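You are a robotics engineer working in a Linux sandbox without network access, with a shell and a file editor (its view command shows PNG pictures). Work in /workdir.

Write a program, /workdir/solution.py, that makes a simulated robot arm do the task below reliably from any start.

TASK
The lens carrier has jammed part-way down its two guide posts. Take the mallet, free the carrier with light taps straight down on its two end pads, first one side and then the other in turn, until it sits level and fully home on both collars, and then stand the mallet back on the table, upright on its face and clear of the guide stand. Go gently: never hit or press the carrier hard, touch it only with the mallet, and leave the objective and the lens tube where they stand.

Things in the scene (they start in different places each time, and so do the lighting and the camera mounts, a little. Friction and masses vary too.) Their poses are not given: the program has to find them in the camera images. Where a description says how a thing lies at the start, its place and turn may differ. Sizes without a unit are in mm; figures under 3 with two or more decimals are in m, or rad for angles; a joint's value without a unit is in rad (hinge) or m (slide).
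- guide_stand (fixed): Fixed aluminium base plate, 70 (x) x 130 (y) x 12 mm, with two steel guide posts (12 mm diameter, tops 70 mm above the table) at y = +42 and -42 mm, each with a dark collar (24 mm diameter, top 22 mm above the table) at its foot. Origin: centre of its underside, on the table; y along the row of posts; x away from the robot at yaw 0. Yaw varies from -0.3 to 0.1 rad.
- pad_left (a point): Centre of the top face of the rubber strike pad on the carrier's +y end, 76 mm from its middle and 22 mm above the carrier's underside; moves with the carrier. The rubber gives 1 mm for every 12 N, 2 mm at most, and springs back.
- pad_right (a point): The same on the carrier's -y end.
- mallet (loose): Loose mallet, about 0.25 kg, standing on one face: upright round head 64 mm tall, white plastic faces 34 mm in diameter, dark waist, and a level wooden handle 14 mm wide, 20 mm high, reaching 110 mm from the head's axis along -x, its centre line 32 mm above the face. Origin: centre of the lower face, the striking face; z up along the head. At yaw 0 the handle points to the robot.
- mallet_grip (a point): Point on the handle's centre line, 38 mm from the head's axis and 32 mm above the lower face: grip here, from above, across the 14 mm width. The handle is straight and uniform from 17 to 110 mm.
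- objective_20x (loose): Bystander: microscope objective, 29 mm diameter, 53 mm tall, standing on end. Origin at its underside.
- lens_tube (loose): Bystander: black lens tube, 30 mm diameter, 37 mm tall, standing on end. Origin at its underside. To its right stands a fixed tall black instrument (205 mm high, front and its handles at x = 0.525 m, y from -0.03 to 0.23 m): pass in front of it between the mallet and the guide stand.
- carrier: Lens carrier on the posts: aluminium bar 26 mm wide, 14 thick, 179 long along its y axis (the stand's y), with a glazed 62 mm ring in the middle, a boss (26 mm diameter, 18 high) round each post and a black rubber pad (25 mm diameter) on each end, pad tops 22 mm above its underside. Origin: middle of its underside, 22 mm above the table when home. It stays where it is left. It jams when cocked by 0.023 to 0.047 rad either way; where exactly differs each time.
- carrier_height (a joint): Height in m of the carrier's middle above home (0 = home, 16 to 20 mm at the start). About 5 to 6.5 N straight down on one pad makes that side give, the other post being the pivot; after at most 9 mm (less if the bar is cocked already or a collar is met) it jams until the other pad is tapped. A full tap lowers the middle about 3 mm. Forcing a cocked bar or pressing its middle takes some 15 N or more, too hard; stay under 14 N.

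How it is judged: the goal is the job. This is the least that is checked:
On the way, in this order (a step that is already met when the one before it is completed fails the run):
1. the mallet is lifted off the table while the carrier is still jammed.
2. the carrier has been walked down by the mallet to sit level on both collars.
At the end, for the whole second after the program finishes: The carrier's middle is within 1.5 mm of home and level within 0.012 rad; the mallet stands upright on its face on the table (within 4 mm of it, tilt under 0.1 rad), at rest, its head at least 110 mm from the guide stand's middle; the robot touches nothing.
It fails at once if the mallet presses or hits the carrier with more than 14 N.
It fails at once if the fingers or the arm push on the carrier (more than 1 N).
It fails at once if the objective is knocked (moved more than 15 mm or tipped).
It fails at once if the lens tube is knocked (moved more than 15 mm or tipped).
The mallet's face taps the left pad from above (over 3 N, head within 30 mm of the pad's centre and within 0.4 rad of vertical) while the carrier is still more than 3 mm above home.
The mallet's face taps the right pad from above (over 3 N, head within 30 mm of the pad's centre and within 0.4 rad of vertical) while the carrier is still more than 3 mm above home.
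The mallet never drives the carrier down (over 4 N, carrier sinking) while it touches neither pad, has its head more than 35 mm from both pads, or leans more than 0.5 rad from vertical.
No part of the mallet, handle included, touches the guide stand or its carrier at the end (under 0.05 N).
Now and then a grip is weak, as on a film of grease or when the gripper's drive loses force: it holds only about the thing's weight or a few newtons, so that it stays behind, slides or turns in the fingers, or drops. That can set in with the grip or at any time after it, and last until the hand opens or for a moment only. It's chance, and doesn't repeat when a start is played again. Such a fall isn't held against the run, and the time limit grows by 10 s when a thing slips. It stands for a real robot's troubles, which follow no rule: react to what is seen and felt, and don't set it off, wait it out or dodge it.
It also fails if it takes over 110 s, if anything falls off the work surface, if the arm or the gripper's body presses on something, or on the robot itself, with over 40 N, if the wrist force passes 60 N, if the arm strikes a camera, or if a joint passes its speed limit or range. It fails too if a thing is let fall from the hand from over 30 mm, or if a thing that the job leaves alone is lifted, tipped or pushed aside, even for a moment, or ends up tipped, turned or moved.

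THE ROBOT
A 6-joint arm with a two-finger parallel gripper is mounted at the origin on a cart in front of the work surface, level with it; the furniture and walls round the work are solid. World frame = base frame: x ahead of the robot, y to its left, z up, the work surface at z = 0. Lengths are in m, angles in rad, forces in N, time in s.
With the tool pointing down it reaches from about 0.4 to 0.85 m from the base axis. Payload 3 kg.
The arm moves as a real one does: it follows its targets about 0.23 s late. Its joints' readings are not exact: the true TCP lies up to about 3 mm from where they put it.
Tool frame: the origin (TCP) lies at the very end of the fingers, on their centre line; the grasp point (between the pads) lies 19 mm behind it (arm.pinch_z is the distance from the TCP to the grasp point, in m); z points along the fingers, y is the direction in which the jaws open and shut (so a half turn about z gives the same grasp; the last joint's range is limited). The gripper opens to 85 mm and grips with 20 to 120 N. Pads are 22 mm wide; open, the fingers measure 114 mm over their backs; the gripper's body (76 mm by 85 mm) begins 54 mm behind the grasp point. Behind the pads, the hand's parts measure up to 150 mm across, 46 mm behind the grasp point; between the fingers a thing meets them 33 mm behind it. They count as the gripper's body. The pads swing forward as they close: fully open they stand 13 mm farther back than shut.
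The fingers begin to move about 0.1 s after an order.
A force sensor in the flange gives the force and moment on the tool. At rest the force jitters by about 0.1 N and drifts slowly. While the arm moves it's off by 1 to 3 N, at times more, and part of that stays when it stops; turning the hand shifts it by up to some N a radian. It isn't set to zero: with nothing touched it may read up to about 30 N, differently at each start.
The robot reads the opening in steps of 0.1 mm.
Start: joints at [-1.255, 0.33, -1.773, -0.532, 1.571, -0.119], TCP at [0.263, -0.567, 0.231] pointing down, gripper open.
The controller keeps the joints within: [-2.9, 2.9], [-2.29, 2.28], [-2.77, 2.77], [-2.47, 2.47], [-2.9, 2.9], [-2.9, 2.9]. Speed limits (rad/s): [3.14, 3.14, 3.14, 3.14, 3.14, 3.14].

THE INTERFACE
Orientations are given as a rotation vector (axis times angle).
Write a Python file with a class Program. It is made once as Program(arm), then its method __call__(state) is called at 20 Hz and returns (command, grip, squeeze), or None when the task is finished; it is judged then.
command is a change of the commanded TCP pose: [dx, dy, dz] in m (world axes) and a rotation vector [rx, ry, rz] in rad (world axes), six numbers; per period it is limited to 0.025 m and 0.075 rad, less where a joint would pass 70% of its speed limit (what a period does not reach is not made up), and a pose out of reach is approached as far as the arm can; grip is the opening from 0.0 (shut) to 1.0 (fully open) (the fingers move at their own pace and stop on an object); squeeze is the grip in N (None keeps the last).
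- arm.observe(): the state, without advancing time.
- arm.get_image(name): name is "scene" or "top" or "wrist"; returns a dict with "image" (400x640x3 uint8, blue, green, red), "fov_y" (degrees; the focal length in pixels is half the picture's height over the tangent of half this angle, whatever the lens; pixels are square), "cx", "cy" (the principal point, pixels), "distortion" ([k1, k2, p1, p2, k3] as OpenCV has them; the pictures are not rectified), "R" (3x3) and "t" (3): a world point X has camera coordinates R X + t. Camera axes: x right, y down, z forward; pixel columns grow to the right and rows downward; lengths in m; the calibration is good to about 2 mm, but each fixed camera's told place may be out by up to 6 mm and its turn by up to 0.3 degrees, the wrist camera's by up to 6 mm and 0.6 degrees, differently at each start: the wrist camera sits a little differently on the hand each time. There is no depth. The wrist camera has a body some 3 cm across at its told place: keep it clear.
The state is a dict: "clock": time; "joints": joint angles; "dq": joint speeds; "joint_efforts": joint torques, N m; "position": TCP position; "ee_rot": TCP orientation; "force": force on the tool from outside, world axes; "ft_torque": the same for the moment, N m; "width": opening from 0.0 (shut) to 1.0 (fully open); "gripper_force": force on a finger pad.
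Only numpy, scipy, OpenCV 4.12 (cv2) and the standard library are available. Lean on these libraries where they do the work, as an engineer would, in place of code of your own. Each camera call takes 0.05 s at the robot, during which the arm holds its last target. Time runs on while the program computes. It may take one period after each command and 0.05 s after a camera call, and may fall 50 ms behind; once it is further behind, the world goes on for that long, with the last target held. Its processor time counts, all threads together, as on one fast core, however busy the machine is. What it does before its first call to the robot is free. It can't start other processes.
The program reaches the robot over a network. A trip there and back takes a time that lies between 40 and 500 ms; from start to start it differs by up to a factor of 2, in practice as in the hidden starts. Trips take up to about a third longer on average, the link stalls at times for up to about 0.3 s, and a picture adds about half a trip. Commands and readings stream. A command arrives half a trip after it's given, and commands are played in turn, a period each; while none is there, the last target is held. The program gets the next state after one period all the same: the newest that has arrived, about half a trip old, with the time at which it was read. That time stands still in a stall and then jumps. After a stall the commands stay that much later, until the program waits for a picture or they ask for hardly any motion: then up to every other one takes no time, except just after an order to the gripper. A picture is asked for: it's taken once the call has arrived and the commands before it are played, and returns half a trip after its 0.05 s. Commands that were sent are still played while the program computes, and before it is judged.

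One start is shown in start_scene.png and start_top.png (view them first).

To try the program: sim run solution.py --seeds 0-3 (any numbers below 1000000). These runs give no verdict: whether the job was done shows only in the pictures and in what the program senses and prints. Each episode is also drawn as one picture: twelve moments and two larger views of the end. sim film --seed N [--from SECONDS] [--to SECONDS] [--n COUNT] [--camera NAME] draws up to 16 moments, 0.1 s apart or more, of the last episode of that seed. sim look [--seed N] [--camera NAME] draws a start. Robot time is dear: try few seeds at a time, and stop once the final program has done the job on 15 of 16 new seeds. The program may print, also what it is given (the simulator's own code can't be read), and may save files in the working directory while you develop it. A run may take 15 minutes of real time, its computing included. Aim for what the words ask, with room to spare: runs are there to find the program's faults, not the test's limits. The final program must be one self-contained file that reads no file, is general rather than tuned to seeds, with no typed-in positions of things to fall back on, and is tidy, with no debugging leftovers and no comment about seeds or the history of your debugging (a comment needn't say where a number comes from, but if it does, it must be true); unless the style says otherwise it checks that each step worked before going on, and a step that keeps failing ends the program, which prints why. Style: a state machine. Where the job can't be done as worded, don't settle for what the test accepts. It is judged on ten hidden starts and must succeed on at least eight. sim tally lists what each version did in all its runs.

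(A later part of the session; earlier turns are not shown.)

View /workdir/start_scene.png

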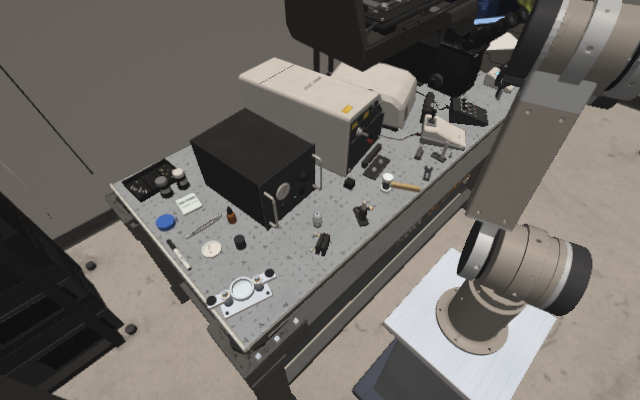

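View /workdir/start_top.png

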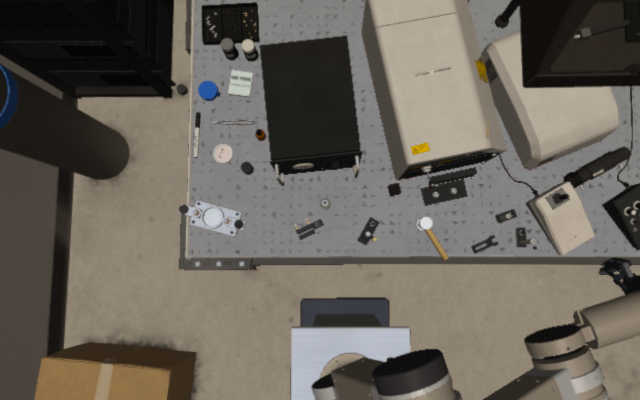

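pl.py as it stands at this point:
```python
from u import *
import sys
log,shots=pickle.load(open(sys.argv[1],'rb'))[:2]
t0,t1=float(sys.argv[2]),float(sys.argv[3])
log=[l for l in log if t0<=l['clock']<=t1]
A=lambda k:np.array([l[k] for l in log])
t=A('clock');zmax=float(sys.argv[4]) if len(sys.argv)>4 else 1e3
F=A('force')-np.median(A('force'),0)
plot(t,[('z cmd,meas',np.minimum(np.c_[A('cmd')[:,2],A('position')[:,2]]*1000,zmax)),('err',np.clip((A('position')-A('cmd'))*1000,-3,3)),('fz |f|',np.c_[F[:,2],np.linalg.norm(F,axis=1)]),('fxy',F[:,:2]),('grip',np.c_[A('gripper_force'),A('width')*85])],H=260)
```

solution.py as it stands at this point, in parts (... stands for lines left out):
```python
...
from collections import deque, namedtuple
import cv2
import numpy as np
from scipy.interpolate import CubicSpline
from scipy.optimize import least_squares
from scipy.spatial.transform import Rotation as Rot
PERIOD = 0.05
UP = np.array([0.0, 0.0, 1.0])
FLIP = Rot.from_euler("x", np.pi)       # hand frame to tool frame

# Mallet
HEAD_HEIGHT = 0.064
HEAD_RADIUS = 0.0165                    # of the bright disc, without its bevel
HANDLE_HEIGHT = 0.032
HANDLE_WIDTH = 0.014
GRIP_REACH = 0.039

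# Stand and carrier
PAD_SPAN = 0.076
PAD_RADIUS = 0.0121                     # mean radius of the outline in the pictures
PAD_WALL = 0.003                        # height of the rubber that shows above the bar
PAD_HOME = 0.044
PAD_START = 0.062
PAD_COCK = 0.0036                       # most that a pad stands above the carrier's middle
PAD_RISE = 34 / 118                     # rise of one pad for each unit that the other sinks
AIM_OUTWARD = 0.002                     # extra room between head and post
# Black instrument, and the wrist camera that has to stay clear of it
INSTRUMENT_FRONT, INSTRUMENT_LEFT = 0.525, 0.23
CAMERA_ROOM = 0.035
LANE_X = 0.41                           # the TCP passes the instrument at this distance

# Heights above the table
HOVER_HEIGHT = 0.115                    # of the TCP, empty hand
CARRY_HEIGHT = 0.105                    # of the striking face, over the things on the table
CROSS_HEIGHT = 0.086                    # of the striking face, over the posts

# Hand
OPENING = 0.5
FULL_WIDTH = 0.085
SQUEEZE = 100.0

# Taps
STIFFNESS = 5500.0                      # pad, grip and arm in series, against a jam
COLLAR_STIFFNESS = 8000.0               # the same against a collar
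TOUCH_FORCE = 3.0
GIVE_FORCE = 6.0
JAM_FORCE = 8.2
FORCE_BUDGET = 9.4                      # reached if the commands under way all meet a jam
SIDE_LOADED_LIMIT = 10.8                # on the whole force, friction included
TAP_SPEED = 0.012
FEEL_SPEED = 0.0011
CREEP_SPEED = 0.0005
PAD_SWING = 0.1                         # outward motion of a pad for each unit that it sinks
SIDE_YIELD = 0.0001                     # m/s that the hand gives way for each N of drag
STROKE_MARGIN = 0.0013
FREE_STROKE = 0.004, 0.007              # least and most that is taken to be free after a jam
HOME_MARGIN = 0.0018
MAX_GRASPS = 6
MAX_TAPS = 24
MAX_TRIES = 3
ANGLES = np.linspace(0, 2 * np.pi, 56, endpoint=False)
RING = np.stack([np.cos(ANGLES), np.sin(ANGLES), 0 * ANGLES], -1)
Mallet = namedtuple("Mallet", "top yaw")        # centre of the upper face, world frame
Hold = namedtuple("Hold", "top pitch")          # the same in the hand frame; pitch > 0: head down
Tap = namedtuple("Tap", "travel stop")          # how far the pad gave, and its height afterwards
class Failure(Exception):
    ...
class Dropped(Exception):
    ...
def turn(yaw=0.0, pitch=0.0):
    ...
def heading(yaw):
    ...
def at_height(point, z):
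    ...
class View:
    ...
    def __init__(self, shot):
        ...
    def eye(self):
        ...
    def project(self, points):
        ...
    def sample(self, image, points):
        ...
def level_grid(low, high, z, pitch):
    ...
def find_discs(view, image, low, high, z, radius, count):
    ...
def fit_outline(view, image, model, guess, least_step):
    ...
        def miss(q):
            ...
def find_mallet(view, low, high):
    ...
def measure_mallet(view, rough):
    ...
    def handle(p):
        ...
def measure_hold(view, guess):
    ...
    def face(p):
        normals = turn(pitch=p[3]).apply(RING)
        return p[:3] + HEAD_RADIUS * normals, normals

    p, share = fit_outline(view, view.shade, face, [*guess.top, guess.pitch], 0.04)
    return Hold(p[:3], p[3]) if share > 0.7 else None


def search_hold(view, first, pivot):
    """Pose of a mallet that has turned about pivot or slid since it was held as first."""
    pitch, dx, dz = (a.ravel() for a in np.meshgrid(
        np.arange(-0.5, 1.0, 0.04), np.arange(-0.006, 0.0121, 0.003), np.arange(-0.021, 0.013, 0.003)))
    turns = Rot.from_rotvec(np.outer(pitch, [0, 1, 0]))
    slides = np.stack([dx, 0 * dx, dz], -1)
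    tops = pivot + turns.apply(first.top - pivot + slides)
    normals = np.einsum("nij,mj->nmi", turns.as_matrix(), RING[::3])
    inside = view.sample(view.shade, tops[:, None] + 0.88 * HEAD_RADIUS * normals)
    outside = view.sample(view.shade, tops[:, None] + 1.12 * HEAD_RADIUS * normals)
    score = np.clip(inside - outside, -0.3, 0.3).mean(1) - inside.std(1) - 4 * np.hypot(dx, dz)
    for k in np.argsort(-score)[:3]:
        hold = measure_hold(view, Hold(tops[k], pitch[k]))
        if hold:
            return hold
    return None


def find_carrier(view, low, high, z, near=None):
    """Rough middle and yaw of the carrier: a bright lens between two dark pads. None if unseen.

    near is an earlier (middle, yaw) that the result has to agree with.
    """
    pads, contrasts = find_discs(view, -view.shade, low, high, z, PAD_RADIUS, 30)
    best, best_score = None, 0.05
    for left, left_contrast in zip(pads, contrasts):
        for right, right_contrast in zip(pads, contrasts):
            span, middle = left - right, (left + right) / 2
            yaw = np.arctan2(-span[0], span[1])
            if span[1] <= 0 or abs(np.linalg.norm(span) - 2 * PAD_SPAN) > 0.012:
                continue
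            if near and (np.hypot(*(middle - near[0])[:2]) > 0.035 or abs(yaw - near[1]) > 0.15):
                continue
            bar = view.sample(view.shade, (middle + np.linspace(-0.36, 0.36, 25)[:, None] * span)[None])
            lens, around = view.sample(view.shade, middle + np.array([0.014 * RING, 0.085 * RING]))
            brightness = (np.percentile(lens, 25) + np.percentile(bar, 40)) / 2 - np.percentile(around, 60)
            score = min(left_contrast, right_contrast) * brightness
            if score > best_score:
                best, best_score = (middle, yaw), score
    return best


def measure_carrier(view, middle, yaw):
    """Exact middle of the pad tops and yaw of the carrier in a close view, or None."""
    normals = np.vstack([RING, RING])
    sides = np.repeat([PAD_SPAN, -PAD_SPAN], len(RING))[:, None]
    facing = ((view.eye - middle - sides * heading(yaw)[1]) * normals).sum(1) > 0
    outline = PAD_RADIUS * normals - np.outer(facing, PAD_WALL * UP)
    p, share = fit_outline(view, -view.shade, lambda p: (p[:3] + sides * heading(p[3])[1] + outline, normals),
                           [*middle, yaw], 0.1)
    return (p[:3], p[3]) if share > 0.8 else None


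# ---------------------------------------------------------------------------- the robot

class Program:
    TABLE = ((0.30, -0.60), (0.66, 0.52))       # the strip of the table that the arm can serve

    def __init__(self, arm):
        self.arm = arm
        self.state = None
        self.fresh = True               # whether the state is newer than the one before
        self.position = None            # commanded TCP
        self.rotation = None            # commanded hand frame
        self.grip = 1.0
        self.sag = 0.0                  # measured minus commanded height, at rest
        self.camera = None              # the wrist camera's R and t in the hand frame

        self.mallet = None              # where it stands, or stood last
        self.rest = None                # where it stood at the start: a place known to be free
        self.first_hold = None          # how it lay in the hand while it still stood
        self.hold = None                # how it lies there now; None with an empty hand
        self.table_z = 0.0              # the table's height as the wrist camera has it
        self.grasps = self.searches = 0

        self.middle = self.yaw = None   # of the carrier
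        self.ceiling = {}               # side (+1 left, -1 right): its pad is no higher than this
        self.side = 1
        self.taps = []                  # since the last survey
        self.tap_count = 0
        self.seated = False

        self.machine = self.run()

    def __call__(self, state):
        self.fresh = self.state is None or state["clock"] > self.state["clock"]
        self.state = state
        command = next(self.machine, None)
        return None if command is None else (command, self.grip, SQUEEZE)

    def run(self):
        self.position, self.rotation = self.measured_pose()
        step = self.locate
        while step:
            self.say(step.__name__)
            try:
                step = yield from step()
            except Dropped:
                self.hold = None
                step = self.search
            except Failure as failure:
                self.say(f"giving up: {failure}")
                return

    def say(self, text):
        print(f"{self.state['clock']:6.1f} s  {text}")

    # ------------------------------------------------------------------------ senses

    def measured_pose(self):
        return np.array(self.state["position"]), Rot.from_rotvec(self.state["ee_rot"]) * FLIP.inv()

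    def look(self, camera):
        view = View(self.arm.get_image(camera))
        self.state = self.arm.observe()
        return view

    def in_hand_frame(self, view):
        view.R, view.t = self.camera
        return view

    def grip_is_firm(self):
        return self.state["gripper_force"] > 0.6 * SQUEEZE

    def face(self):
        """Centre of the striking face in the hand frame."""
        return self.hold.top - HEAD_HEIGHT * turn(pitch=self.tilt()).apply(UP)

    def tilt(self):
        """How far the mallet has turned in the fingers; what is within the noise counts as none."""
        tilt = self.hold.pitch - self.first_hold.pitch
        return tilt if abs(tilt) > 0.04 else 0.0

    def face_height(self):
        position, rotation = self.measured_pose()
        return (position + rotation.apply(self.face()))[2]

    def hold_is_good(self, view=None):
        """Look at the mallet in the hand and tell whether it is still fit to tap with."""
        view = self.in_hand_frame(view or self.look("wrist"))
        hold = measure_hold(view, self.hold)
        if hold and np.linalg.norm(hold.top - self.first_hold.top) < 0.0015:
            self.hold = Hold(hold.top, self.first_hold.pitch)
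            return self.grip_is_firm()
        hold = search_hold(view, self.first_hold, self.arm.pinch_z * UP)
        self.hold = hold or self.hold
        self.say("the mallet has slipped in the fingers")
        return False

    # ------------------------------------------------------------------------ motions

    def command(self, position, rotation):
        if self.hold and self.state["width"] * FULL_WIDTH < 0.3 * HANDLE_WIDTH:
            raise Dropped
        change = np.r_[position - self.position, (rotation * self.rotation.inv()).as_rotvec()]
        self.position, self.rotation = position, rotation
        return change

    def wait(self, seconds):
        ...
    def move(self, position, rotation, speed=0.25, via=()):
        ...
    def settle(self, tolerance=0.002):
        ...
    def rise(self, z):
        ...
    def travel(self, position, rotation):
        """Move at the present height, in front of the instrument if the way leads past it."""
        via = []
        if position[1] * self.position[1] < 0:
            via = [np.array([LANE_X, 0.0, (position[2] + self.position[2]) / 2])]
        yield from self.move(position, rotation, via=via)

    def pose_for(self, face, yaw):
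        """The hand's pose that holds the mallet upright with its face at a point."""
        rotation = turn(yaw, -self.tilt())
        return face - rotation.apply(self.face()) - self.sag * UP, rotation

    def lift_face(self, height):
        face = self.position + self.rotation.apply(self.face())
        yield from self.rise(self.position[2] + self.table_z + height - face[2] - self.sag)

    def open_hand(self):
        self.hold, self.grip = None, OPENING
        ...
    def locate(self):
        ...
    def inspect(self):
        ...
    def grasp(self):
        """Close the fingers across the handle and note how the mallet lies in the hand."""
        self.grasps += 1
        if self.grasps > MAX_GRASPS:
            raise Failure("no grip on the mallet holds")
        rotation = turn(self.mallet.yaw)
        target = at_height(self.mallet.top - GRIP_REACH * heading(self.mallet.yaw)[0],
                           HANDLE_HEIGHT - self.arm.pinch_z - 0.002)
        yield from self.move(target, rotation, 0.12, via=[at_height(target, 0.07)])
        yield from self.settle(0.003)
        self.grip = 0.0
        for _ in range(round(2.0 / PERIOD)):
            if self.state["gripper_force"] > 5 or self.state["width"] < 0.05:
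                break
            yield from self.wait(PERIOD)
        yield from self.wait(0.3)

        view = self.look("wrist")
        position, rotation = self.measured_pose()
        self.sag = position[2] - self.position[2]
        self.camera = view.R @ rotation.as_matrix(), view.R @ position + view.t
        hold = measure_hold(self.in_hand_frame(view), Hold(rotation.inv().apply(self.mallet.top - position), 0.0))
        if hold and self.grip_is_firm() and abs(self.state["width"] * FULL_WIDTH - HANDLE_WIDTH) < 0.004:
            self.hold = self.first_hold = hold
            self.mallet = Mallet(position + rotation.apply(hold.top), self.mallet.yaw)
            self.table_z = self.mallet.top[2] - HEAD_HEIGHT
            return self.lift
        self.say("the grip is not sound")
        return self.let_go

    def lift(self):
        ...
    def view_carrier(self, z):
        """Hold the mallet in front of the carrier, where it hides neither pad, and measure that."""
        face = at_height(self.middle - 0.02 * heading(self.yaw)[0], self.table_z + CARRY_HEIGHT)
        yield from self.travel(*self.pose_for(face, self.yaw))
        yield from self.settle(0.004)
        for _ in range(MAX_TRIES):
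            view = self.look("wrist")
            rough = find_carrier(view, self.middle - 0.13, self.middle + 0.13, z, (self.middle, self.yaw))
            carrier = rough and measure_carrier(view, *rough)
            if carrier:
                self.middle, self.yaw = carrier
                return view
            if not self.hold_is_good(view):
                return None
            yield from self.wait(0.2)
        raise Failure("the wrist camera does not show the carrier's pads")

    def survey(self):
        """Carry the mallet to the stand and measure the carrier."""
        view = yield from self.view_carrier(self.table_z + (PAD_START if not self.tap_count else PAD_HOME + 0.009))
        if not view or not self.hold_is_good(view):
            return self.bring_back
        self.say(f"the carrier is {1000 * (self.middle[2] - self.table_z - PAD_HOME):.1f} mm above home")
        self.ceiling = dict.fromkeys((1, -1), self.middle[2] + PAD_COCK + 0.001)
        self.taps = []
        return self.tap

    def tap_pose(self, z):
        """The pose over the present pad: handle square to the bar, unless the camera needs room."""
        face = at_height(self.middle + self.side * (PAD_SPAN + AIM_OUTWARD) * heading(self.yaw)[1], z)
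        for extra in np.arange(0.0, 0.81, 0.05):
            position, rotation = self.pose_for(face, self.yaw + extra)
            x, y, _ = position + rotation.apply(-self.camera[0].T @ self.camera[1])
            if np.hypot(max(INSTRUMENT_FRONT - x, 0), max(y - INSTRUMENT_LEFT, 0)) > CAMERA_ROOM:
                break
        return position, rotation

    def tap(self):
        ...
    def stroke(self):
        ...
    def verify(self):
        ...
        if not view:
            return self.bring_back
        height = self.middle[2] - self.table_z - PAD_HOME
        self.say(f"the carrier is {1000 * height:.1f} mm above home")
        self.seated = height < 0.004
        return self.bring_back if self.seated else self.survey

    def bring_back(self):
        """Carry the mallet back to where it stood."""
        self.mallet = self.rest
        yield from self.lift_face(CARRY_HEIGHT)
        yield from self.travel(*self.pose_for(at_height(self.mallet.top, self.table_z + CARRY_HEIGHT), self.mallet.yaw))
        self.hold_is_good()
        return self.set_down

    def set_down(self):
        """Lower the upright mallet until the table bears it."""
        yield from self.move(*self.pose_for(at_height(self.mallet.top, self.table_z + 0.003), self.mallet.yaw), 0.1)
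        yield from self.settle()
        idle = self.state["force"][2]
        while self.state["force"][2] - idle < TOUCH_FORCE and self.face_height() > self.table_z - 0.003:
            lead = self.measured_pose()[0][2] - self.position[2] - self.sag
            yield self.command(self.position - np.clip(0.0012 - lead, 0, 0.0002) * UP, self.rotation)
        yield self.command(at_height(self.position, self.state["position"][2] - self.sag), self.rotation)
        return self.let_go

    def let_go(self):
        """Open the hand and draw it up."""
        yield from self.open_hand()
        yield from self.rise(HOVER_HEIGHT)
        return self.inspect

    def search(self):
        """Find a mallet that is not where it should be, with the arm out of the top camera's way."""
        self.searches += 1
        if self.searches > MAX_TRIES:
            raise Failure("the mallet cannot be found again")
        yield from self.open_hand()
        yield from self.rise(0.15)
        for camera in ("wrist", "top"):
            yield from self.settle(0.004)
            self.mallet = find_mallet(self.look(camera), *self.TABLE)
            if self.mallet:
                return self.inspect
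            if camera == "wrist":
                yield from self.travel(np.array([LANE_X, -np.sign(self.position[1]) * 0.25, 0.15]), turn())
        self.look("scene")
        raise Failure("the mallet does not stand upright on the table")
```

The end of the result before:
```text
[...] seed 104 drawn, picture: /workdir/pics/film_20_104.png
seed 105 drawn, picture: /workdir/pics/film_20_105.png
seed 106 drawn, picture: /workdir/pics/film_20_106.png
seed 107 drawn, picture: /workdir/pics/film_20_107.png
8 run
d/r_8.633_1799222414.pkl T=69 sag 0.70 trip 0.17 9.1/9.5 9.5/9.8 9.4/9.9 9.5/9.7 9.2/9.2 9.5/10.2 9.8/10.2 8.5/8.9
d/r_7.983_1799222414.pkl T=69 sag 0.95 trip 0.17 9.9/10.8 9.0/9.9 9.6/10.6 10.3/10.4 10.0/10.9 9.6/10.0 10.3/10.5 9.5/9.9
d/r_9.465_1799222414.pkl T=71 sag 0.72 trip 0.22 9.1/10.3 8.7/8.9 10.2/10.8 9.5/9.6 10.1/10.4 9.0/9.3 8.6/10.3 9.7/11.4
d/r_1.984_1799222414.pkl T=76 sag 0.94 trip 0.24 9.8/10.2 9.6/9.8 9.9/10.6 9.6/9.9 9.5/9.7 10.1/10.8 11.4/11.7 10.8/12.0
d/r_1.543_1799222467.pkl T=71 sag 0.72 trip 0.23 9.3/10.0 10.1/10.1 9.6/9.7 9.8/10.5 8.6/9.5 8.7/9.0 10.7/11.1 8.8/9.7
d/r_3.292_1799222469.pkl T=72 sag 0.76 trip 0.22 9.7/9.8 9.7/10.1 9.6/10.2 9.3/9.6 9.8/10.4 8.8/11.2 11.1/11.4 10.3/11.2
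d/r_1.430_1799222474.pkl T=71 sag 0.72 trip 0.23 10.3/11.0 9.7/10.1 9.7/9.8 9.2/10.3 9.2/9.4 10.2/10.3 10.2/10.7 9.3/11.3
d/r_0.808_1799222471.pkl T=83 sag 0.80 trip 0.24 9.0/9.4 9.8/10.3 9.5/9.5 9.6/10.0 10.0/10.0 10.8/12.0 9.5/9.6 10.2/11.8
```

```bash
cd /workdir; cat > ck.py <<'E'
from solution import *
import pickle,glob,os,sys
np.set_printoptions(precision=2,suppress=True,linewidth=200)
ims=[]
for f in sorted(glob.glob('d/r_*.pkl'),key=os.path.getmtime)[-int(sys.argv[1]):]:
  log,shots,x=pickle.load(open(f,'rb'))
  for c,s in x['said']:
    if 'not sound' in s: print('  weak',[(round(l['gripper_force']),round(l['width']*85,1)) for l in log if c-.75<l['clock']<c+.1])
  k=find_carrier(View(shots[0][2]),*Program.TABLE,.062);o=[]
  for n,tag,c,st,p in shots:
    if tag in('survey','verify') and n=='wrist':
      v=View(c);r=find_carrier(v,k[0]-.13,k[0]+.13,x['table_z']+(.062 if tag=='survey' else .044),k)
      if not r: continue
      m,yaw=measure_carrier(v,*r)
      def plate(q):
        a,b=heading(q[3]);P=[];N=[]
        for u in np.linspace(-.055,.055,24): P.append(q[:3]+.0345*a+u*b);N.append(a)
        for sg in(1,-1):
          for u in np.linspace(.021,.031,10): P.append(q[:3]+u*a+sg*.0645*b);N.append(sg*b)
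        return np.array(P),np.array(N)
      q,sh=fit_outline(v,v.shade,plate,[m[0],m[1],x['table_z']+.012,yaw],.03)
      o.append('%s h=%.1f (%.2f) plate %.1f sag %.2f'%(tag,(m[2]-q[2]-.032)*1e3,sh,(q[2]-x['table_z'])*1e3,(st['position']-p)[2]*1e3))
  print(f,o,[s.split('at ')[1] for c,s in x['said'] if 'gave' in s][-2:])
E
python3 ck.py 13; sim film --seed 106 --from 60 --to 84 --n 12 --camera scene
```

```text
d/r_0.965_1799222236.pkl ['survey h=20.5 (1.00) plate 11.5 sag 0.60', 'verify h=2.3 (1.00) plate 11.2 sag 0.49'] ['0.8 mm', '0.9 mm']
d/r_7.882_1799222236.pkl ['survey h=20.6 (1.00) plate 11.2 sag 0.64', 'verify h=2.4 (1.00) plate 11.0 sag 0.48'] ['0.8 mm', '0.8 mm']
d/r_6.118_1799222236.pkl ['survey h=20.2 (1.00) plate 11.1 sag 0.58', 'verify h=2.3 (1.00) plate 11.2 sag 0.63'] ['1.0 mm', '0.5 mm']
  weak [(0, 16.9), (97, 12.4), (97, 12.4), (97, 12.4), (98, 12.4), (98, 12.4), (38, 13.4), (32, 13.5), (31, 13.5)]
d/r_9.360_1799222236.pkl ['survey h=18.6 (1.00) plate 12.0 sag 0.58', 'verify h=1.0 (1.00) plate 11.9 sag 0.56'] ['1.1 mm', '0.6 mm']
d/r_2.745_1799222287.pkl ['survey h=19.6 (1.00) plate 12.2 sag 0.60', 'verify h=1.1 (0.98) plate 12.3 sag 1.20'] ['1.3 mm', '1.1 mm']
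d/r_8.633_1799222414.pkl ['survey h=20.4 (1.00) plate 11.4 sag 0.67', 'verify h=1.6 (0.98) plate 11.4 sag 0.49'] ['0.7 mm', '0.7 mm']
  weak [(0, 29.3), (0, 21.8), (0, 14.4), (97, 12.4), (97, 12.4), (97, 12.4), (98, 12.4), (98, 12.4), (22, 13.6), (19, 13.7), (18, 13.7)]
d/r_7.983_1799222414.pkl ['survey h=21.2 (1.00) plate 11.1 sag 0.64', 'verify h=2.4 (1.00) plate 11.1 sag 0.64'] ['1.4 mm', '1.0 mm']
d/r_9.465_1799222414.pkl ['survey h=20.4 (1.00) plate 11.0 sag 0.59', 'verify h=2.1 (1.00) plate 11.2 sag 0.64'] ['0.7 mm', '0.5 mm']
  weak [(0, 18.1), (99, 12.4), (97, 12.4), (97, 12.4), (97, 12.4), (98, 12.4), (51, 13.1), (24, 13.6), (22, 13.6), (22, 13.6), (22, 13.6), (22, 13.6), (22, 13.6), (22, 13.6)]
d/r_1.984_1799222414.pkl ['survey h=18.5 (1.00) plate 12.6 sag 0.58', 'verify h=1.5 (1.00) plate 12.1 sag 0.53'] ['1.1 mm', '1.1 mm']
d/r_1.543_1799222467.pkl ['survey h=20.5 (0.95) plate 11.5 sag 0.61', 'verify h=2.1 (1.00) plate 11.4 sag 0.53'] ['1.0 mm', '1.1 mm']
d/r_3.292_1799222469.pkl ['survey h=19.9 (1.00) plate 11.7 sag 0.57', 'verify h=1.4 (1.00) plate 11.6 sag 0.53'] ['0.9 mm', '1.0 mm']
d/r_1.430_1799222474.pkl ['survey h=19.1 (1.00) plate 11.7 sag 0.59', 'verify h=1.5 (1.00) plate 11.8 sag 0.53'] ['1.2 mm', '1.3 mm']
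  weak [(0, 21.8), (97, 12.4), (97, 12.4), (97, 12.4), (97, 12.4), (97, 12.4), (97, 12.4), (97, 12.4), (41, 13.2), (41, 13.2)]
  weak [(0, 23.1), (0, 14.4), (97, 12.4), (97, 12.4), (97, 12.4), (97, 12.4), (98, 12.4), (65, 12.9), (47, 13.1), (43, 13.2)]
d/r_0.808_1799222471.pkl ['survey h=19.3 (1.00) plate 11.6 sag 0.60', 'verify h=1.6 (1.00) plate 11.7 sag 0.51'] ['1.2 mm', '1.0 mm']
picture: /workdir/pics/part_0_106.png
```

```bash
cd /workdir; python3 -c "
import pickle,glob,numpy as np
for f in glob.glob('d/r_*'):
  log,shots,x=pickle.load(open(f,'rb'))
  g=[l['gripper_force'] for l in log if l['tag'] in('lift','survey','tap','verify','bring_back')]
  t=np.array([l['clock'] for l in log]);print(f,'%.1f'%min(g),'maxgap %.2f'%np.diff(t).max())
"; sim tally
```

View /workdir/pics/part_0_106.png

```text
d/r_0.965_1799221984.pkl 97.3 maxgap 0.43
d/r_0.965_1799222236.pkl 97.3 maxgap 0.39
d/r_1.430_1799222474.pkl 97.3 maxgap 0.52
d/r_0.308_1799221984.pkl 97.0 maxgap 0.51
d/r_7.983_1799222414.pkl 97.4 maxgap 0.34
d/r_7.882_1799222236.pkl 97.1 maxgap 0.34
d/r_8.633_1799222414.pkl 97.4 maxgap 0.34
d/r_1.543_1799222467.pkl 96.8 maxgap 0.42
d/r_0.808_1799222471.pkl 97.3 maxgap 0.46
d/r_9.360_1799222236.pkl 96.9 maxgap 0.45
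d/r_9.465_1799222414.pkl 97.3 maxgap 0.45
d/r_1.984_1799222414.pkl 97.2 maxgap 0.62
d/r_2.745_1799222287.pkl 97.1 maxgap 0.62
d/r_6.118_1799222236.pkl 97.0 maxgap 0.62
d/r_3.292_1799222469.pkl 97.0 maxgap 0.60
d/r_9.677_1799221899.pkl 97.4 maxgap 0.38
version 1, probe0.py: 1 runs, on seeds 1; peak wrist force 0 N, highest fall 0 mm, largest shift of a thing to be left alone 0 mm
version 2, probe1.py: 1 runs, on seeds 4; peak wrist force 7 N, highest fall 0 mm, largest shift of a thing to be left alone 0 mm
version 3, probe2.py: 1 runs, on seeds 4; peak wrist force 12 N, highest fall 0 mm, largest shift of a thing to be left alone 0 mm
version 4, dev.py: 1 runs, on seeds 4; peak wrist force 22 N, highest fall 0 mm, largest shift of a thing to be left alone 0 mm
version 5, dev.py: 3 runs, on seeds 1,8,11; peak wrist force 69 N, highest fall 0 mm, largest shift of a thing to be left alone 0 mm
version 6, dev.py: 5 runs, on seeds 1,11,39,51,64; peak wrist force 15 N, highest fall 0 mm, largest shift of a thing to be left alone 0 mm
version 7, dev.py: 8 runs, on seeds 100-107; peak wrist force 18 N, highest fall 0 mm, largest shift of a thing to be left alone 0 mm
The program as it stands hasn't run.
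```

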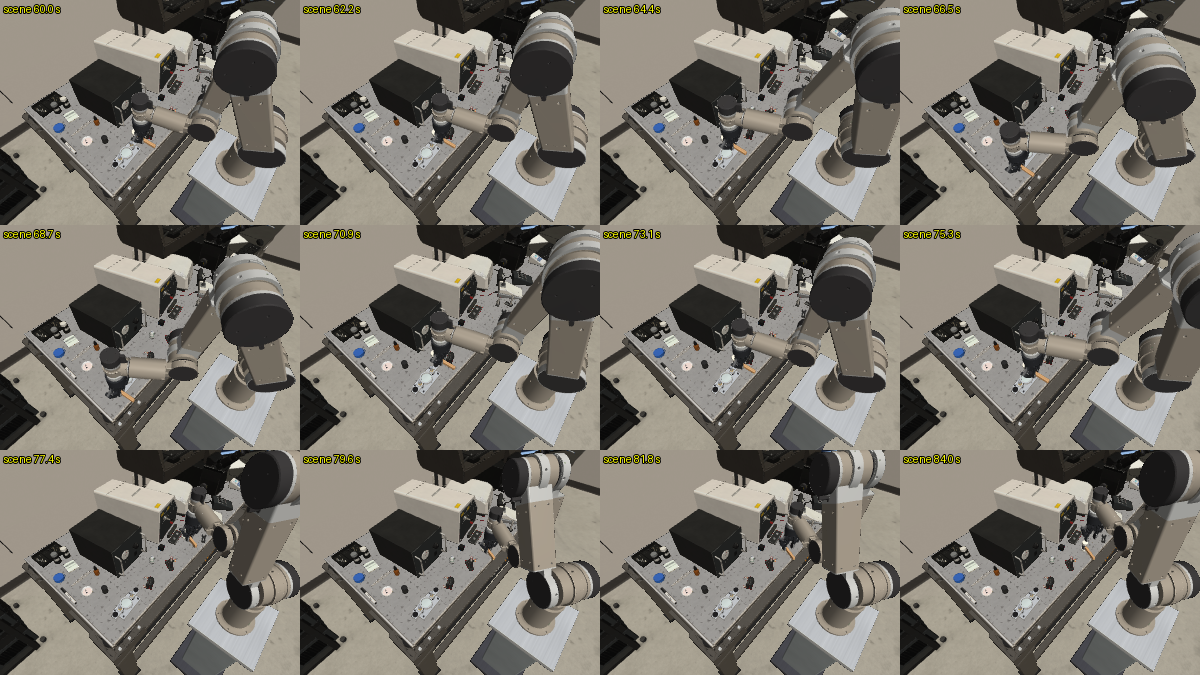

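```bash
cd /workdir; python3 - <<'E'
s=open('solution.py').read()
def rep(a,b):
    global s
    assert s.count(a)==1,a
    s=s.replace(a,b)
rep("> 0.6 * SQUEEZE","> 0.85 * SQUEEZE")
rep("(command, self.grip, SQUEEZE)","(command, self.grip, self.squeeze)")
rep("        self.grip = 1.0\n","        self.grip, self.squeeze = 1.0, SQUEEZE\n")
rep("        self.grip = 0.0\n","        self.grip, self.squeeze = 0.0, SQUEEZE\n")
rep("SQUEEZE = 100.0\n","SQUEEZE = 100.0\nLIGHT_SQUEEZE = 20.0\n")
rep("HANDLE_WIDTH = 0.014\n","HANDLE_WIDTH = 0.014\nHANDLE_END = np.array([-0.110, 0.0, 0.022])     # its lower edge, from the striking face\n")
a=s.index('    def face(self)'); b=s.index('    def face_height')
s=s[:a]+'''    def tilt(self):
        """How far the mallet has turned in the fingers."""
        return self.hold.pitch - self.first_hold.pitch

    def face(self):
        """Centre of the striking face in the hand frame."""
        return self.hold.top - HEAD_HEIGHT * turn(pitch=self.tilt()).apply(UP)

    def foot(self):
        """The mallet's lowest point in the hand frame."""
        corners = [[HEAD_RADIUS, 0, 0], [-HEAD_RADIUS, 0, 0], HANDLE_END]
        return min(self.face() + turn(pitch=self.tilt()).apply(corners), key=lambda corner: corner[2])

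'''+s[b:]
rep('''        """The hand's pose that holds the mallet upright with its face at a point."""
        rotation = turn(yaw, -self.tilt())
''','''        """The hand's pose that holds the centre of the striking face at a point."""
        rotation = turn(yaw)
''')
a=s.index('    def set_down(self)'); b=s.index('    def let_go')
s=s[:a]+'''    def set_down(self):
        """Lower the mallet until the table bears it."""
        overhang = self.face()[2] - min(self.foot()[2], self.table_z - 0.002)
        landing = self.table_z + overhang
        gap = 0.003 if self.hold.pitch == self.first_hold.pitch else 0.008
        yield from self.move(*self.pose_for(at_height(self.mallet.top, landing + gap), self.mallet.yaw), 0.1)
        yield from self.settle()
        idle = self.state["force"][2]
        for _ in range(round(10.0 / PERIOD)):
            if self.state["force"][2] - idle > TOUCH_FORCE or self.face_height() < landing - gap:
                break
            lead = self.state["position"][2] - self.position[2] - self.sag
            yield self.command(self.position - np.clip(0.0012 - lead, 0, 0.0002) * UP, self.rotation)
        yield self.command(at_height(self.position, self.state["position"][2] - self.sag), self.rotation)
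        return self.rock_upright if self.tilt() > 0.15 else self.let_go

    def rock_upright(self):
        """Swing a mallet that hangs head down about its rim, letting it turn in a light grip."""
        self.squeeze = LIGHT_SQUEEZE
        yield from self.wait(0.3)
        start, idle = self.position, self.state["force"]
        lever = self.arm.pinch_z * UP - self.foot()
        for angle in np.arange(0.0, self.tilt() - 0.08, 0.3 * PERIOD):
            if np.linalg.norm(self.state["force"] - idle) > 15:
                break
            yield self.command(start + self.rotation.apply(turn(pitch=-angle).apply(lever) - lever), self.rotation)
        return self.let_go

'''+s[b:]
rep('''        self.say("the mallet has slipped in the fingers")''','''        self.say(f"the mallet has slipped in the fingers (tilt {self.tilt():.2f} rad)")''')
rep('''        self.say(f"the carrier is {1000 * (self.middle[2]''','''        self.sag = min(self.sag, max(self.state["position"][2] - self.position[2], self.sag - 0.0004))
        self.say(f"the carrier is {1000 * (self.middle[2]''')
open('solution.py','w').write(s)
E
cat > inj.sh <<'E'
# name seed t0 dur width_mm stop
cat solution.py devtail.py > inj_$1.py
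cat >> inj_$1.py <<F
_Q=Program
class Program(_Q):
    t0=None
    def __call__(s,st):
        r=_Q.__call__(s,st)
        if s.tag=='$3' and s.t0 is None: s.t0=len(s.log)+int($4*20)
        if r is None: return r
        if s.t0 and len(s.log)>s.t0 and s.tag=='let_go': s.t0=-9999
        if s.t0 and s.t0<=len(s.log)<s.t0+$5*20: r=(r[0],$6/85,r[2])
        if s.t0==-9999 and s.tag=='$7': s.dump(); return None
        return r
F
sim run inj_$1.py --seeds $2
E
sh inj.sh a 4 tap 0.5 99 13.85 survey
```

```text
seed 4: ran (31.55 s, 0.06 s of it while the program computed)
  peaks (forces smoothed over 0.04 s; joint_speed as a share of its limit): {'wrist_N': 20.43, 'joint_speed': 0.3}
  printed:
    /workdir/d/r_9.677_1799222620.pkl
       0.0 s  locate
       0.2 s  inspect
       2.6 s  grasp
       5.3 s  lift
       7.0 s  survey
      10.0 s  the carrier is 19.7 mm above home
      10.9 s  bring_back
      14.0 s  the mallet has slipped in the fingers (tilt 0.57 rad)
      14.0 s  set_down
      21.5 s  rock_upright
      22.9 s  let_go
      24.0 s  inspect
      26.0 s  search
      30.2 s  giving up: the mallet does not stand upright on the table
seed 4 drawn, picture: /workdir/pics/film_21_4.png
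1 run
```

```bash
cd /workdir; python3 pl.py d/r_9.677_1799222620.pkl 10 27; python3 -c "
import pickle,cv2,numpy as np
log,shots,x=pickle.load(open('d/r_9.677_1799222620.pkl','rb'))
print([(s[0],s[1],round(s[3]['clock'],1)) for s in shots])
cv2.imwrite('m2.png',np.vstack([np.hstack([shots[i][2]['image'],shots[i+1][2]['image']]) for i in (5,7)]))"; sim film --seed 4 --from 13 --to 24.5 --n 16 --camera wrist
```

View /workdir/m2.png

View /workdir/m.png

```text
[('top', 'locate', 0.2), ('wrist', 'inspect', 2.6), ('wrist', 'grasp', 5.3), ('wrist', 'lift', 6.3), ('wrist', 'survey', 10.0), ('wrist', 'tap', 10.9), ('wrist', 'bring_back', 14.0), ('wrist', 'inspect', 24.9), ('wrist', 'inspect', 25.4), ('wrist', 'inspect', 25.8), ('wrist', 'search', 27.3), ('top', 'search', 30.0), ('scene', 'search', 30.2)]
picture: /workdir/pics/part_1_4.png
```

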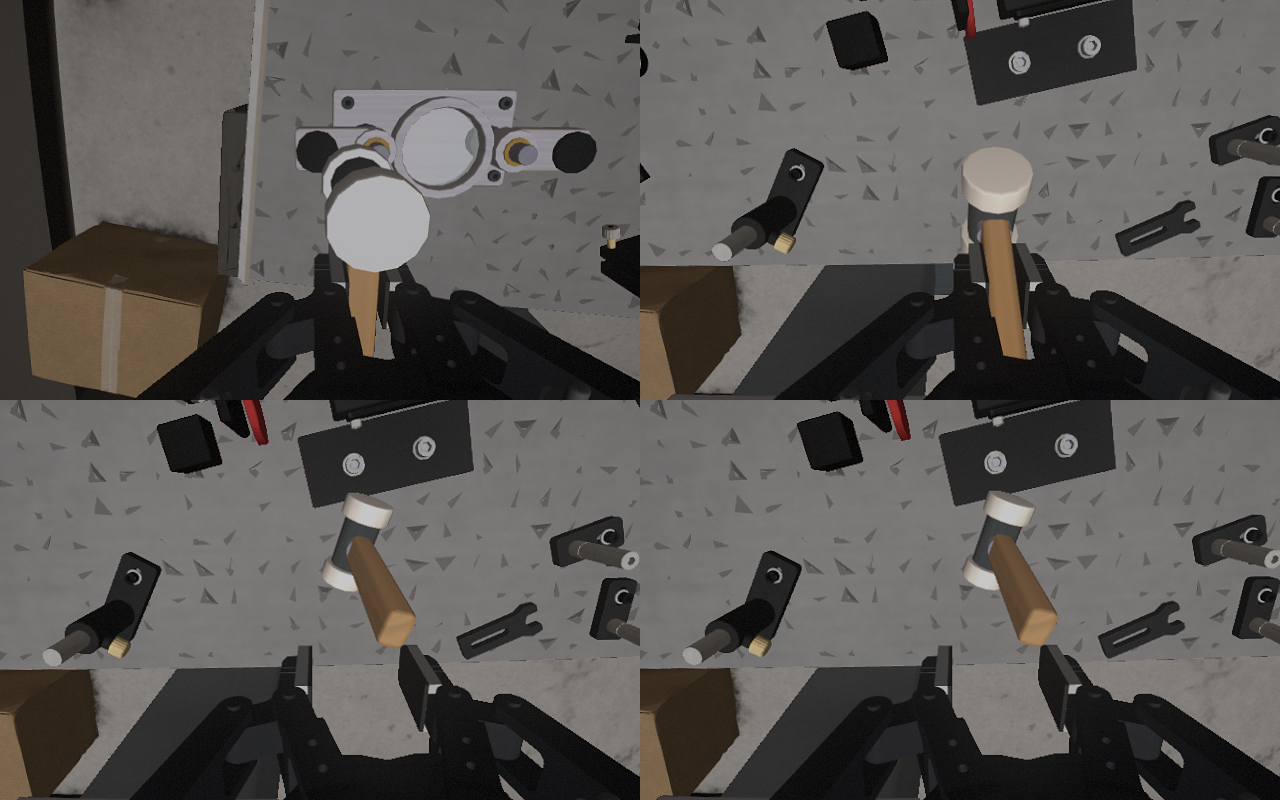

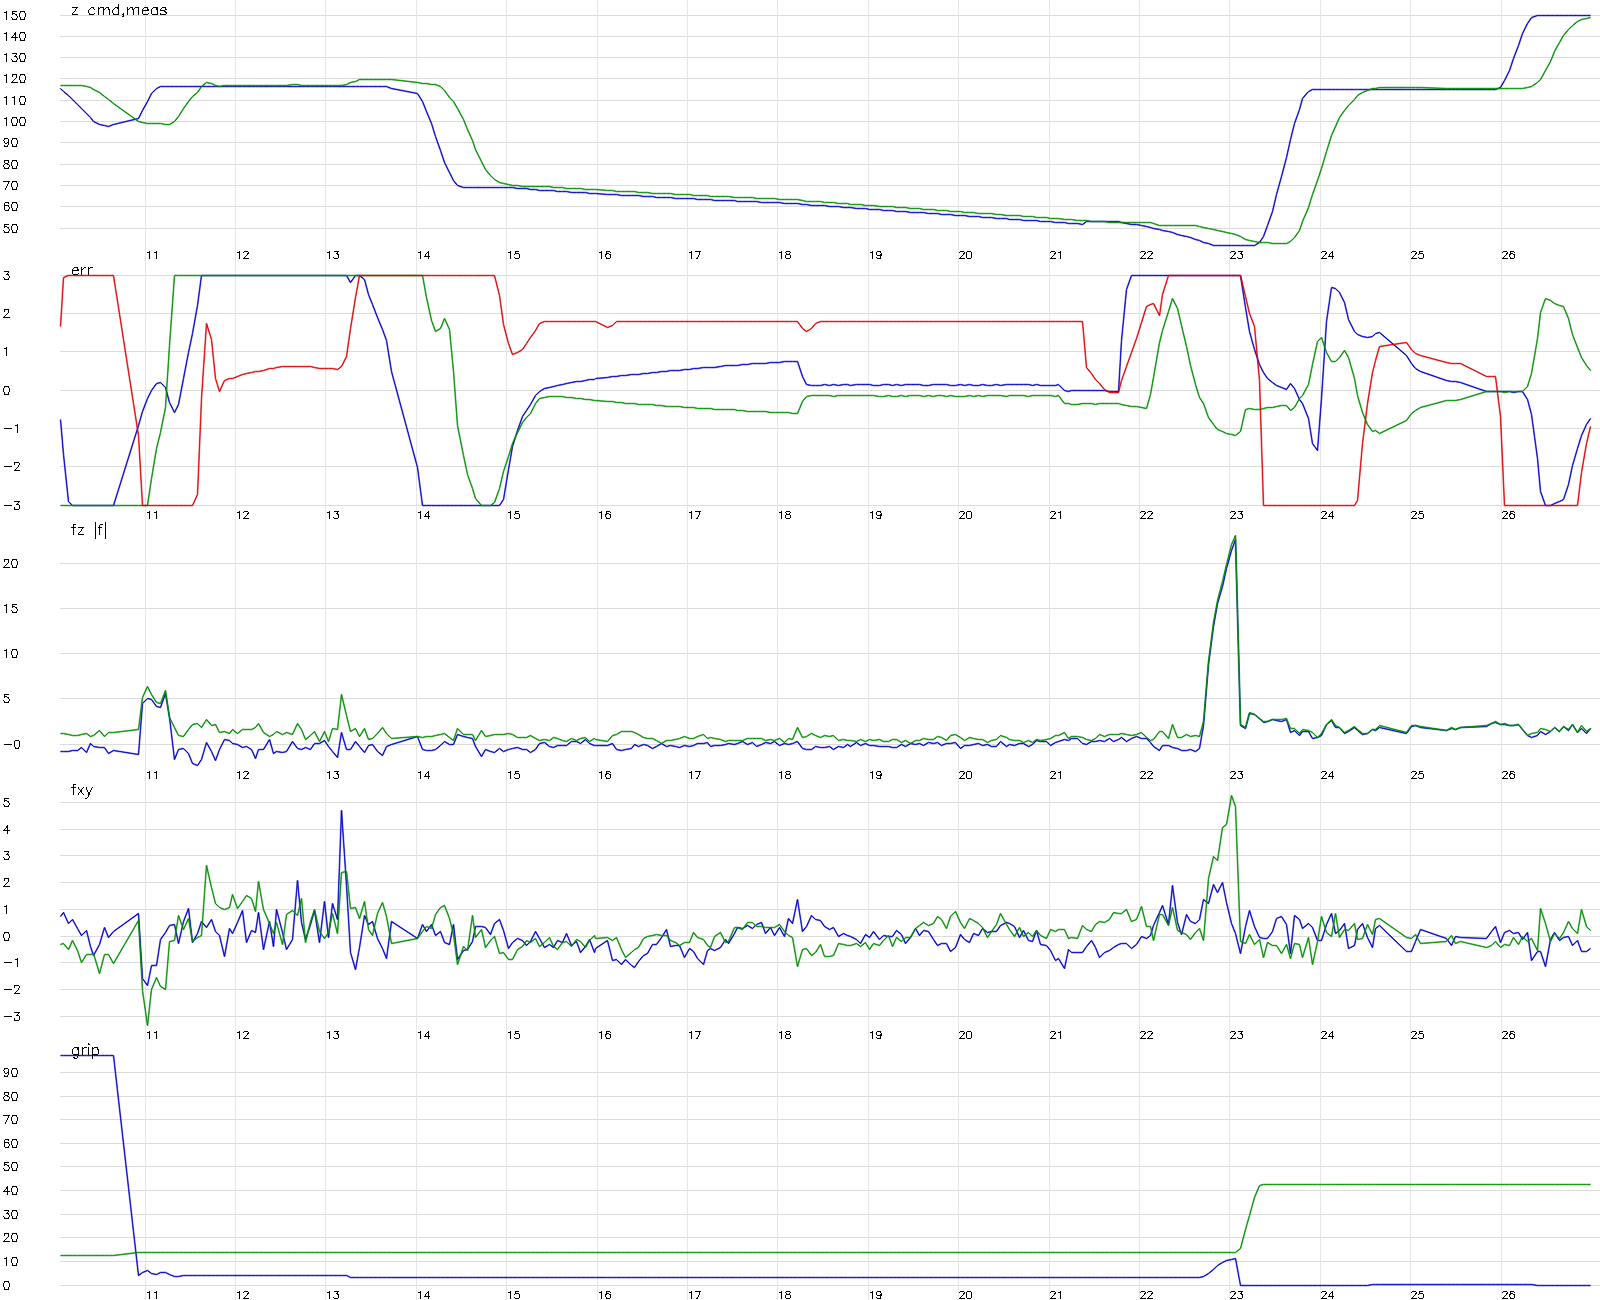

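```bash
cd /workdir; python3 - <<'E'
s=open('solution.py').read()
def rep(a,b):
    global s
    assert s.count(a)==1,a
    s=s.replace(a,b)
a=s.index('def search_hold'); b=s.index('def find_carrier')
s=s[:a]+'''def search_hold(view, first, pivot):
    """Pose of a mallet that has turned about pivot or slid since it was held as first, or None."""
    def posed(pitch, along, across):
        """Upper face's centre, and outline with normals; far over, the cap's wall shows bright too."""
        turns = Rot.from_rotvec(np.outer(pitch, [0, 1, 0])).as_matrix()
        slides = np.stack(np.broadcast_arrays(along, 0.0, across), -1)
        tops = pivot + np.einsum("nij,nj->ni", turns, first.top - pivot + slides)
        normals = np.einsum("nij,mj->nmi", turns, RING[::2])
        wall = (np.einsum("nmi,ni->nm", normals, view.eye - tops) > 0) & (pitch[:, None] > WALL_SHOWS)
        rims = tops[:, None] + HEAD_RADIUS * normals - CAP_HEIGHT * wall[..., None] * turns[:, None, :, 2]
        return tops, rims, normals

    pitch, along, across = (a.ravel() for a in np.meshgrid(
        np.arange(-0.5, 1.6, 0.04), np.arange(-0.006, 0.025, 0.003), np.arange(-0.018, 0.013, 0.003)))
    tops, rims, normals = posed(pitch, along, across)
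    inside = view.sample(view.shade, rims - 0.002 * normals)
    outside = view.sample(view.shade, rims + 0.002 * normals)
    score = np.clip(inside - outside, -0.3, 0.3).mean(1) - 0.5 * inside.std(1) - 4 * np.hypot(along, across)
    for k in np.argsort(-score)[:4]:
        if pitch[k] <= WALL_SHOWS:
            hold = measure_hold(view, Hold(tops[k], pitch[k]))
        else:
            p, share = fit_outline(view, view.shade, lambda p: [a[0] for a in posed(p[:1], p[1:], across[k])[1:]],
                                   [pitch[k], along[k]], 0.04)
            hold = Hold(posed(p[:1], p[1:], across[k])[0][0], p[0]) if share > 0.6 else None
        if hold:
            return hold
    return None


'''+s[b:]
rep("HANDLE_HEIGHT = 0.032\n","CAP_HEIGHT = 0.012                      # of the white plastic\nWALL_SHOWS = 0.55                       # tilt beyond which the wrist camera sees the cap's lit wall\nHANDLE_HEIGHT = 0.032\n")
rep("CARRY_HEIGHT = 0.105 ","RESCUE_HEIGHT = 0.15                    # of the TCP, with a mallet that may hang head down\nCARRY_HEIGHT = 0.105 ")
a=s.index('    def bring_back(self)'); b=s.index('    def let_go')
s=s[:a]+'''    def bring_back(self):
        """Carry the mallet back to where it stood at the start."""
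        self.mallet = self.rest
        yield from self.lift_face(CARRY_HEIGHT)
        if self.slipped:
            yield from self.rise(RESCUE_HEIGHT)
        position, rotation = self.pose_for(self.mallet.top, self.mallet.yaw, self.first_hold.top)
        yield from self.travel(at_height(position, self.position[2]), rotation)
        self.hold_is_good()
        return self.set_down

    def set_down(self):
        """Lower the mallet until the table bears it."""
        ahead = heading(self.mallet.yaw)[0]
        place, part = at_height(self.mallet.top, self.table_z), self.face()
        if self.slipped:
            part = self.foot()
            place = place + ahead * (turn(pitch=-self.tilt()).apply(part - self.face()))[0]
        position, rotation = self.pose_for(place, self.mallet.yaw, part)
        if self.tilt() > ROCK_ABOVE:
            position -= ahead * max(self.camera_at(position, rotation)[0] + 0.01 - INSTRUMENT_FRONT, 0)
        gap, lead = (0.007, 0.002) if self.slipped else (0.003, 0.0012)
        yield from self.move(position + gap * UP, rotation, 0.1)
        yield from self.settle()
        idle, lowest = self.state["force"][2], max(position[2] - 1.5 * gap, LOWEST_TCP)
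        for _ in range(round(10.0 / PERIOD)):
            z = self.state["position"][2] - self.sag
            if self.state["force"][2] - idle > TOUCH_FORCE or z < lowest:
                break
            step = np.clip(self.position[2] - z + lead, 0, lead / 6)
            yield self.command(self.position - step * UP, self.rotation)
        yield self.command(at_height(self.position, z), self.rotation)
        return self.rock_upright if self.tilt() > ROCK_ABOVE else self.let_go

    def rock_upright(self):
        """Swing a mallet that hangs head down about its rim, letting it turn in a light grip."""
        self.squeeze = LIGHT_SQUEEZE
        yield from self.wait(0.3)
        start, idle = self.position - 0.001 * UP, self.state["force"]
        lever = self.arm.pinch_z * UP - self.foot()
        for angle in np.arange(0.0, self.tilt() - 0.1, 0.4 * PERIOD):
            position = start + self.rotation.apply(turn(pitch=-angle).apply(lever) - lever)
            if np.linalg.norm(self.state["force"] - idle) > 20 or position[2] < LOWEST_TCP:
                break
            yield self.command(position, self.rotation)
        yield from self.wait(0.3)
        return self.let_go

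'''+s[b:]
rep("LIGHT_SQUEEZE = 20.0\n","LIGHT_SQUEEZE = 20.0\nROCK_ABOVE = 0.2                        # tilt below which a mallet that is let go rights itself\n")
rep("CROSS_HEIGHT =","LOWEST_TCP = 0.006\nCROSS_HEIGHT =")
a=s.index('    def pose_for'); b=s.index('    def lift_face')
s=s[:a]+'''    def pose_for(self, point, yaw, part):
        """The command that brings part, a point in the hand frame, to a point in the world."""
        rotation = turn(yaw)
        return point - rotation.apply(part) - self.sag * UP, rotation

    def camera_at(self, position, rotation):
        return position + rotation.apply(-self.camera[0].T @ self.camera[1])

'''+s[b:]
rep("self.pose_for(face, self.yaw))","self.pose_for(face, self.yaw, self.face()))")
rep("self.pose_for(face, self.yaw + extra)","self.pose_for(face, self.yaw + extra, self.face())")
rep("x, y, _ = position + rotation.apply(-self.camera[0].T @ self.camera[1])","x, y, _ = self.camera_at(position, rotation)")
a=s.index('    def hold_is_good'); b=s.index('    # ------------------------------------------------------------------------ motions')
s=s[:a]+'''    def hold_is_good(self, view=None):
        """Look at the mallet in the hand and tell whether it is still fit to tap with."""
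        view = self.in_hand_frame(view or self.look("wrist"))
        hold = measure_hold(view, self.first_hold)
        if hold and np.linalg.norm(hold.top - self.first_hold.top) < 0.0015:
            self.hold = Hold(hold.top, self.first_hold.pitch)
            if not self.grip_is_firm():
                self.slipped = True
                self.say("the grip has gone weak")
        else:
            self.hold = search_hold(view, self.first_hold, self.arm.pinch_z * UP) or self.hold
            self.slipped = True
            self.say(f"the mallet has slipped in the fingers (tilt {self.tilt():.2f} rad)")
        return not self.slipped

'''+s[b:]
rep("            self.hold = self.first_hold = hold\n","            self.hold = self.first_hold = hold\n            self.slipped = False\n")
rep("        self.table_z = 0.0  ","        self.slipped = False            # whether the present grip has failed at any time\n        self.table_z = 0.0  ")
rep('''        self.look("scene")\n''','')
open('solution.py','w').write(s)
E
python3 -c "
from solution import *
import pickle,glob,time
np.set_printoptions(precision=4,suppress=True)
log,shots,x=pickle.load(open('d/r_9.677_1799222620.pkl','rb'))
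def V(i):
  v=View(shots[i][2]);v.R,v.t=x['camera'];return v
first=measure_hold(V(2),Hold(np.array([.039,0,.044]),0));print(first)
for i in (3,4,5,6):
  t=time.process_time();print(search_hold(V(i),first,.0187*UP),time.process_time()-t)
for f in glob.glob('d/r_*'):
  log,shots,x=pickle.load(open(f,'rb'))
  l=[l for l in log if l['tag']=='lift'][0];print(l['position'][:2],round((Rot.from_rotvec(l['ee_rot'])*FLIP.inv()).as_rotvec()[2],2),end='; ')
"
```

```text
Hold(top=array([ 0.0394, -0.0002,  0.0438]), pitch=np.float64(0.010469341682893376))
Hold(top=array([ 0.0395, -0.0002,  0.0437]), pitch=np.float64(0.01045046572380641)) 0.09786120200000004
Hold(top=array([ 0.0395, -0.0002,  0.0437]), pitch=np.float64(0.009063733795843066)) 0.09457964699999999
Hold(top=array([ 0.0396, -0.0001,  0.0438]), pitch=np.float64(0.015701986818832784)) 0.09422669800000016
Hold(top=array([ 0.0456, -0.0002, -0.0096]), pitch=np.float64(1.106085803417814)) 0.0938791579999998
[ 0.4167 -0.3519] 0.25; [ 0.4164 -0.3522] 0.25; [ 0.3533 -0.2405] -0.25; [ 0.414  -0.2932] -0.58; [ 0.4174 -0.1446] 0.5; [ 0.3829 -0.1943] 0.17; [ 0.4017 -0.1622] 0.64; [ 0.3625 -0.2156] 0.02; [ 0.3776 -0.1906] -0.48; [ 0.4113 -0.2991] -0.09; [ 0.3783 -0.2941] -0.54; [ 0.3277 -0.2775] -0.22; [ 0.4065 -0.2264] -0.02; [ 0.4036 -0.1456] 0.11; [ 0.3859 -0.3017] -0.02; [ 0.3729 -0.3037] 0.23; [ 0.4066 -0.2264] -0.01;
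```

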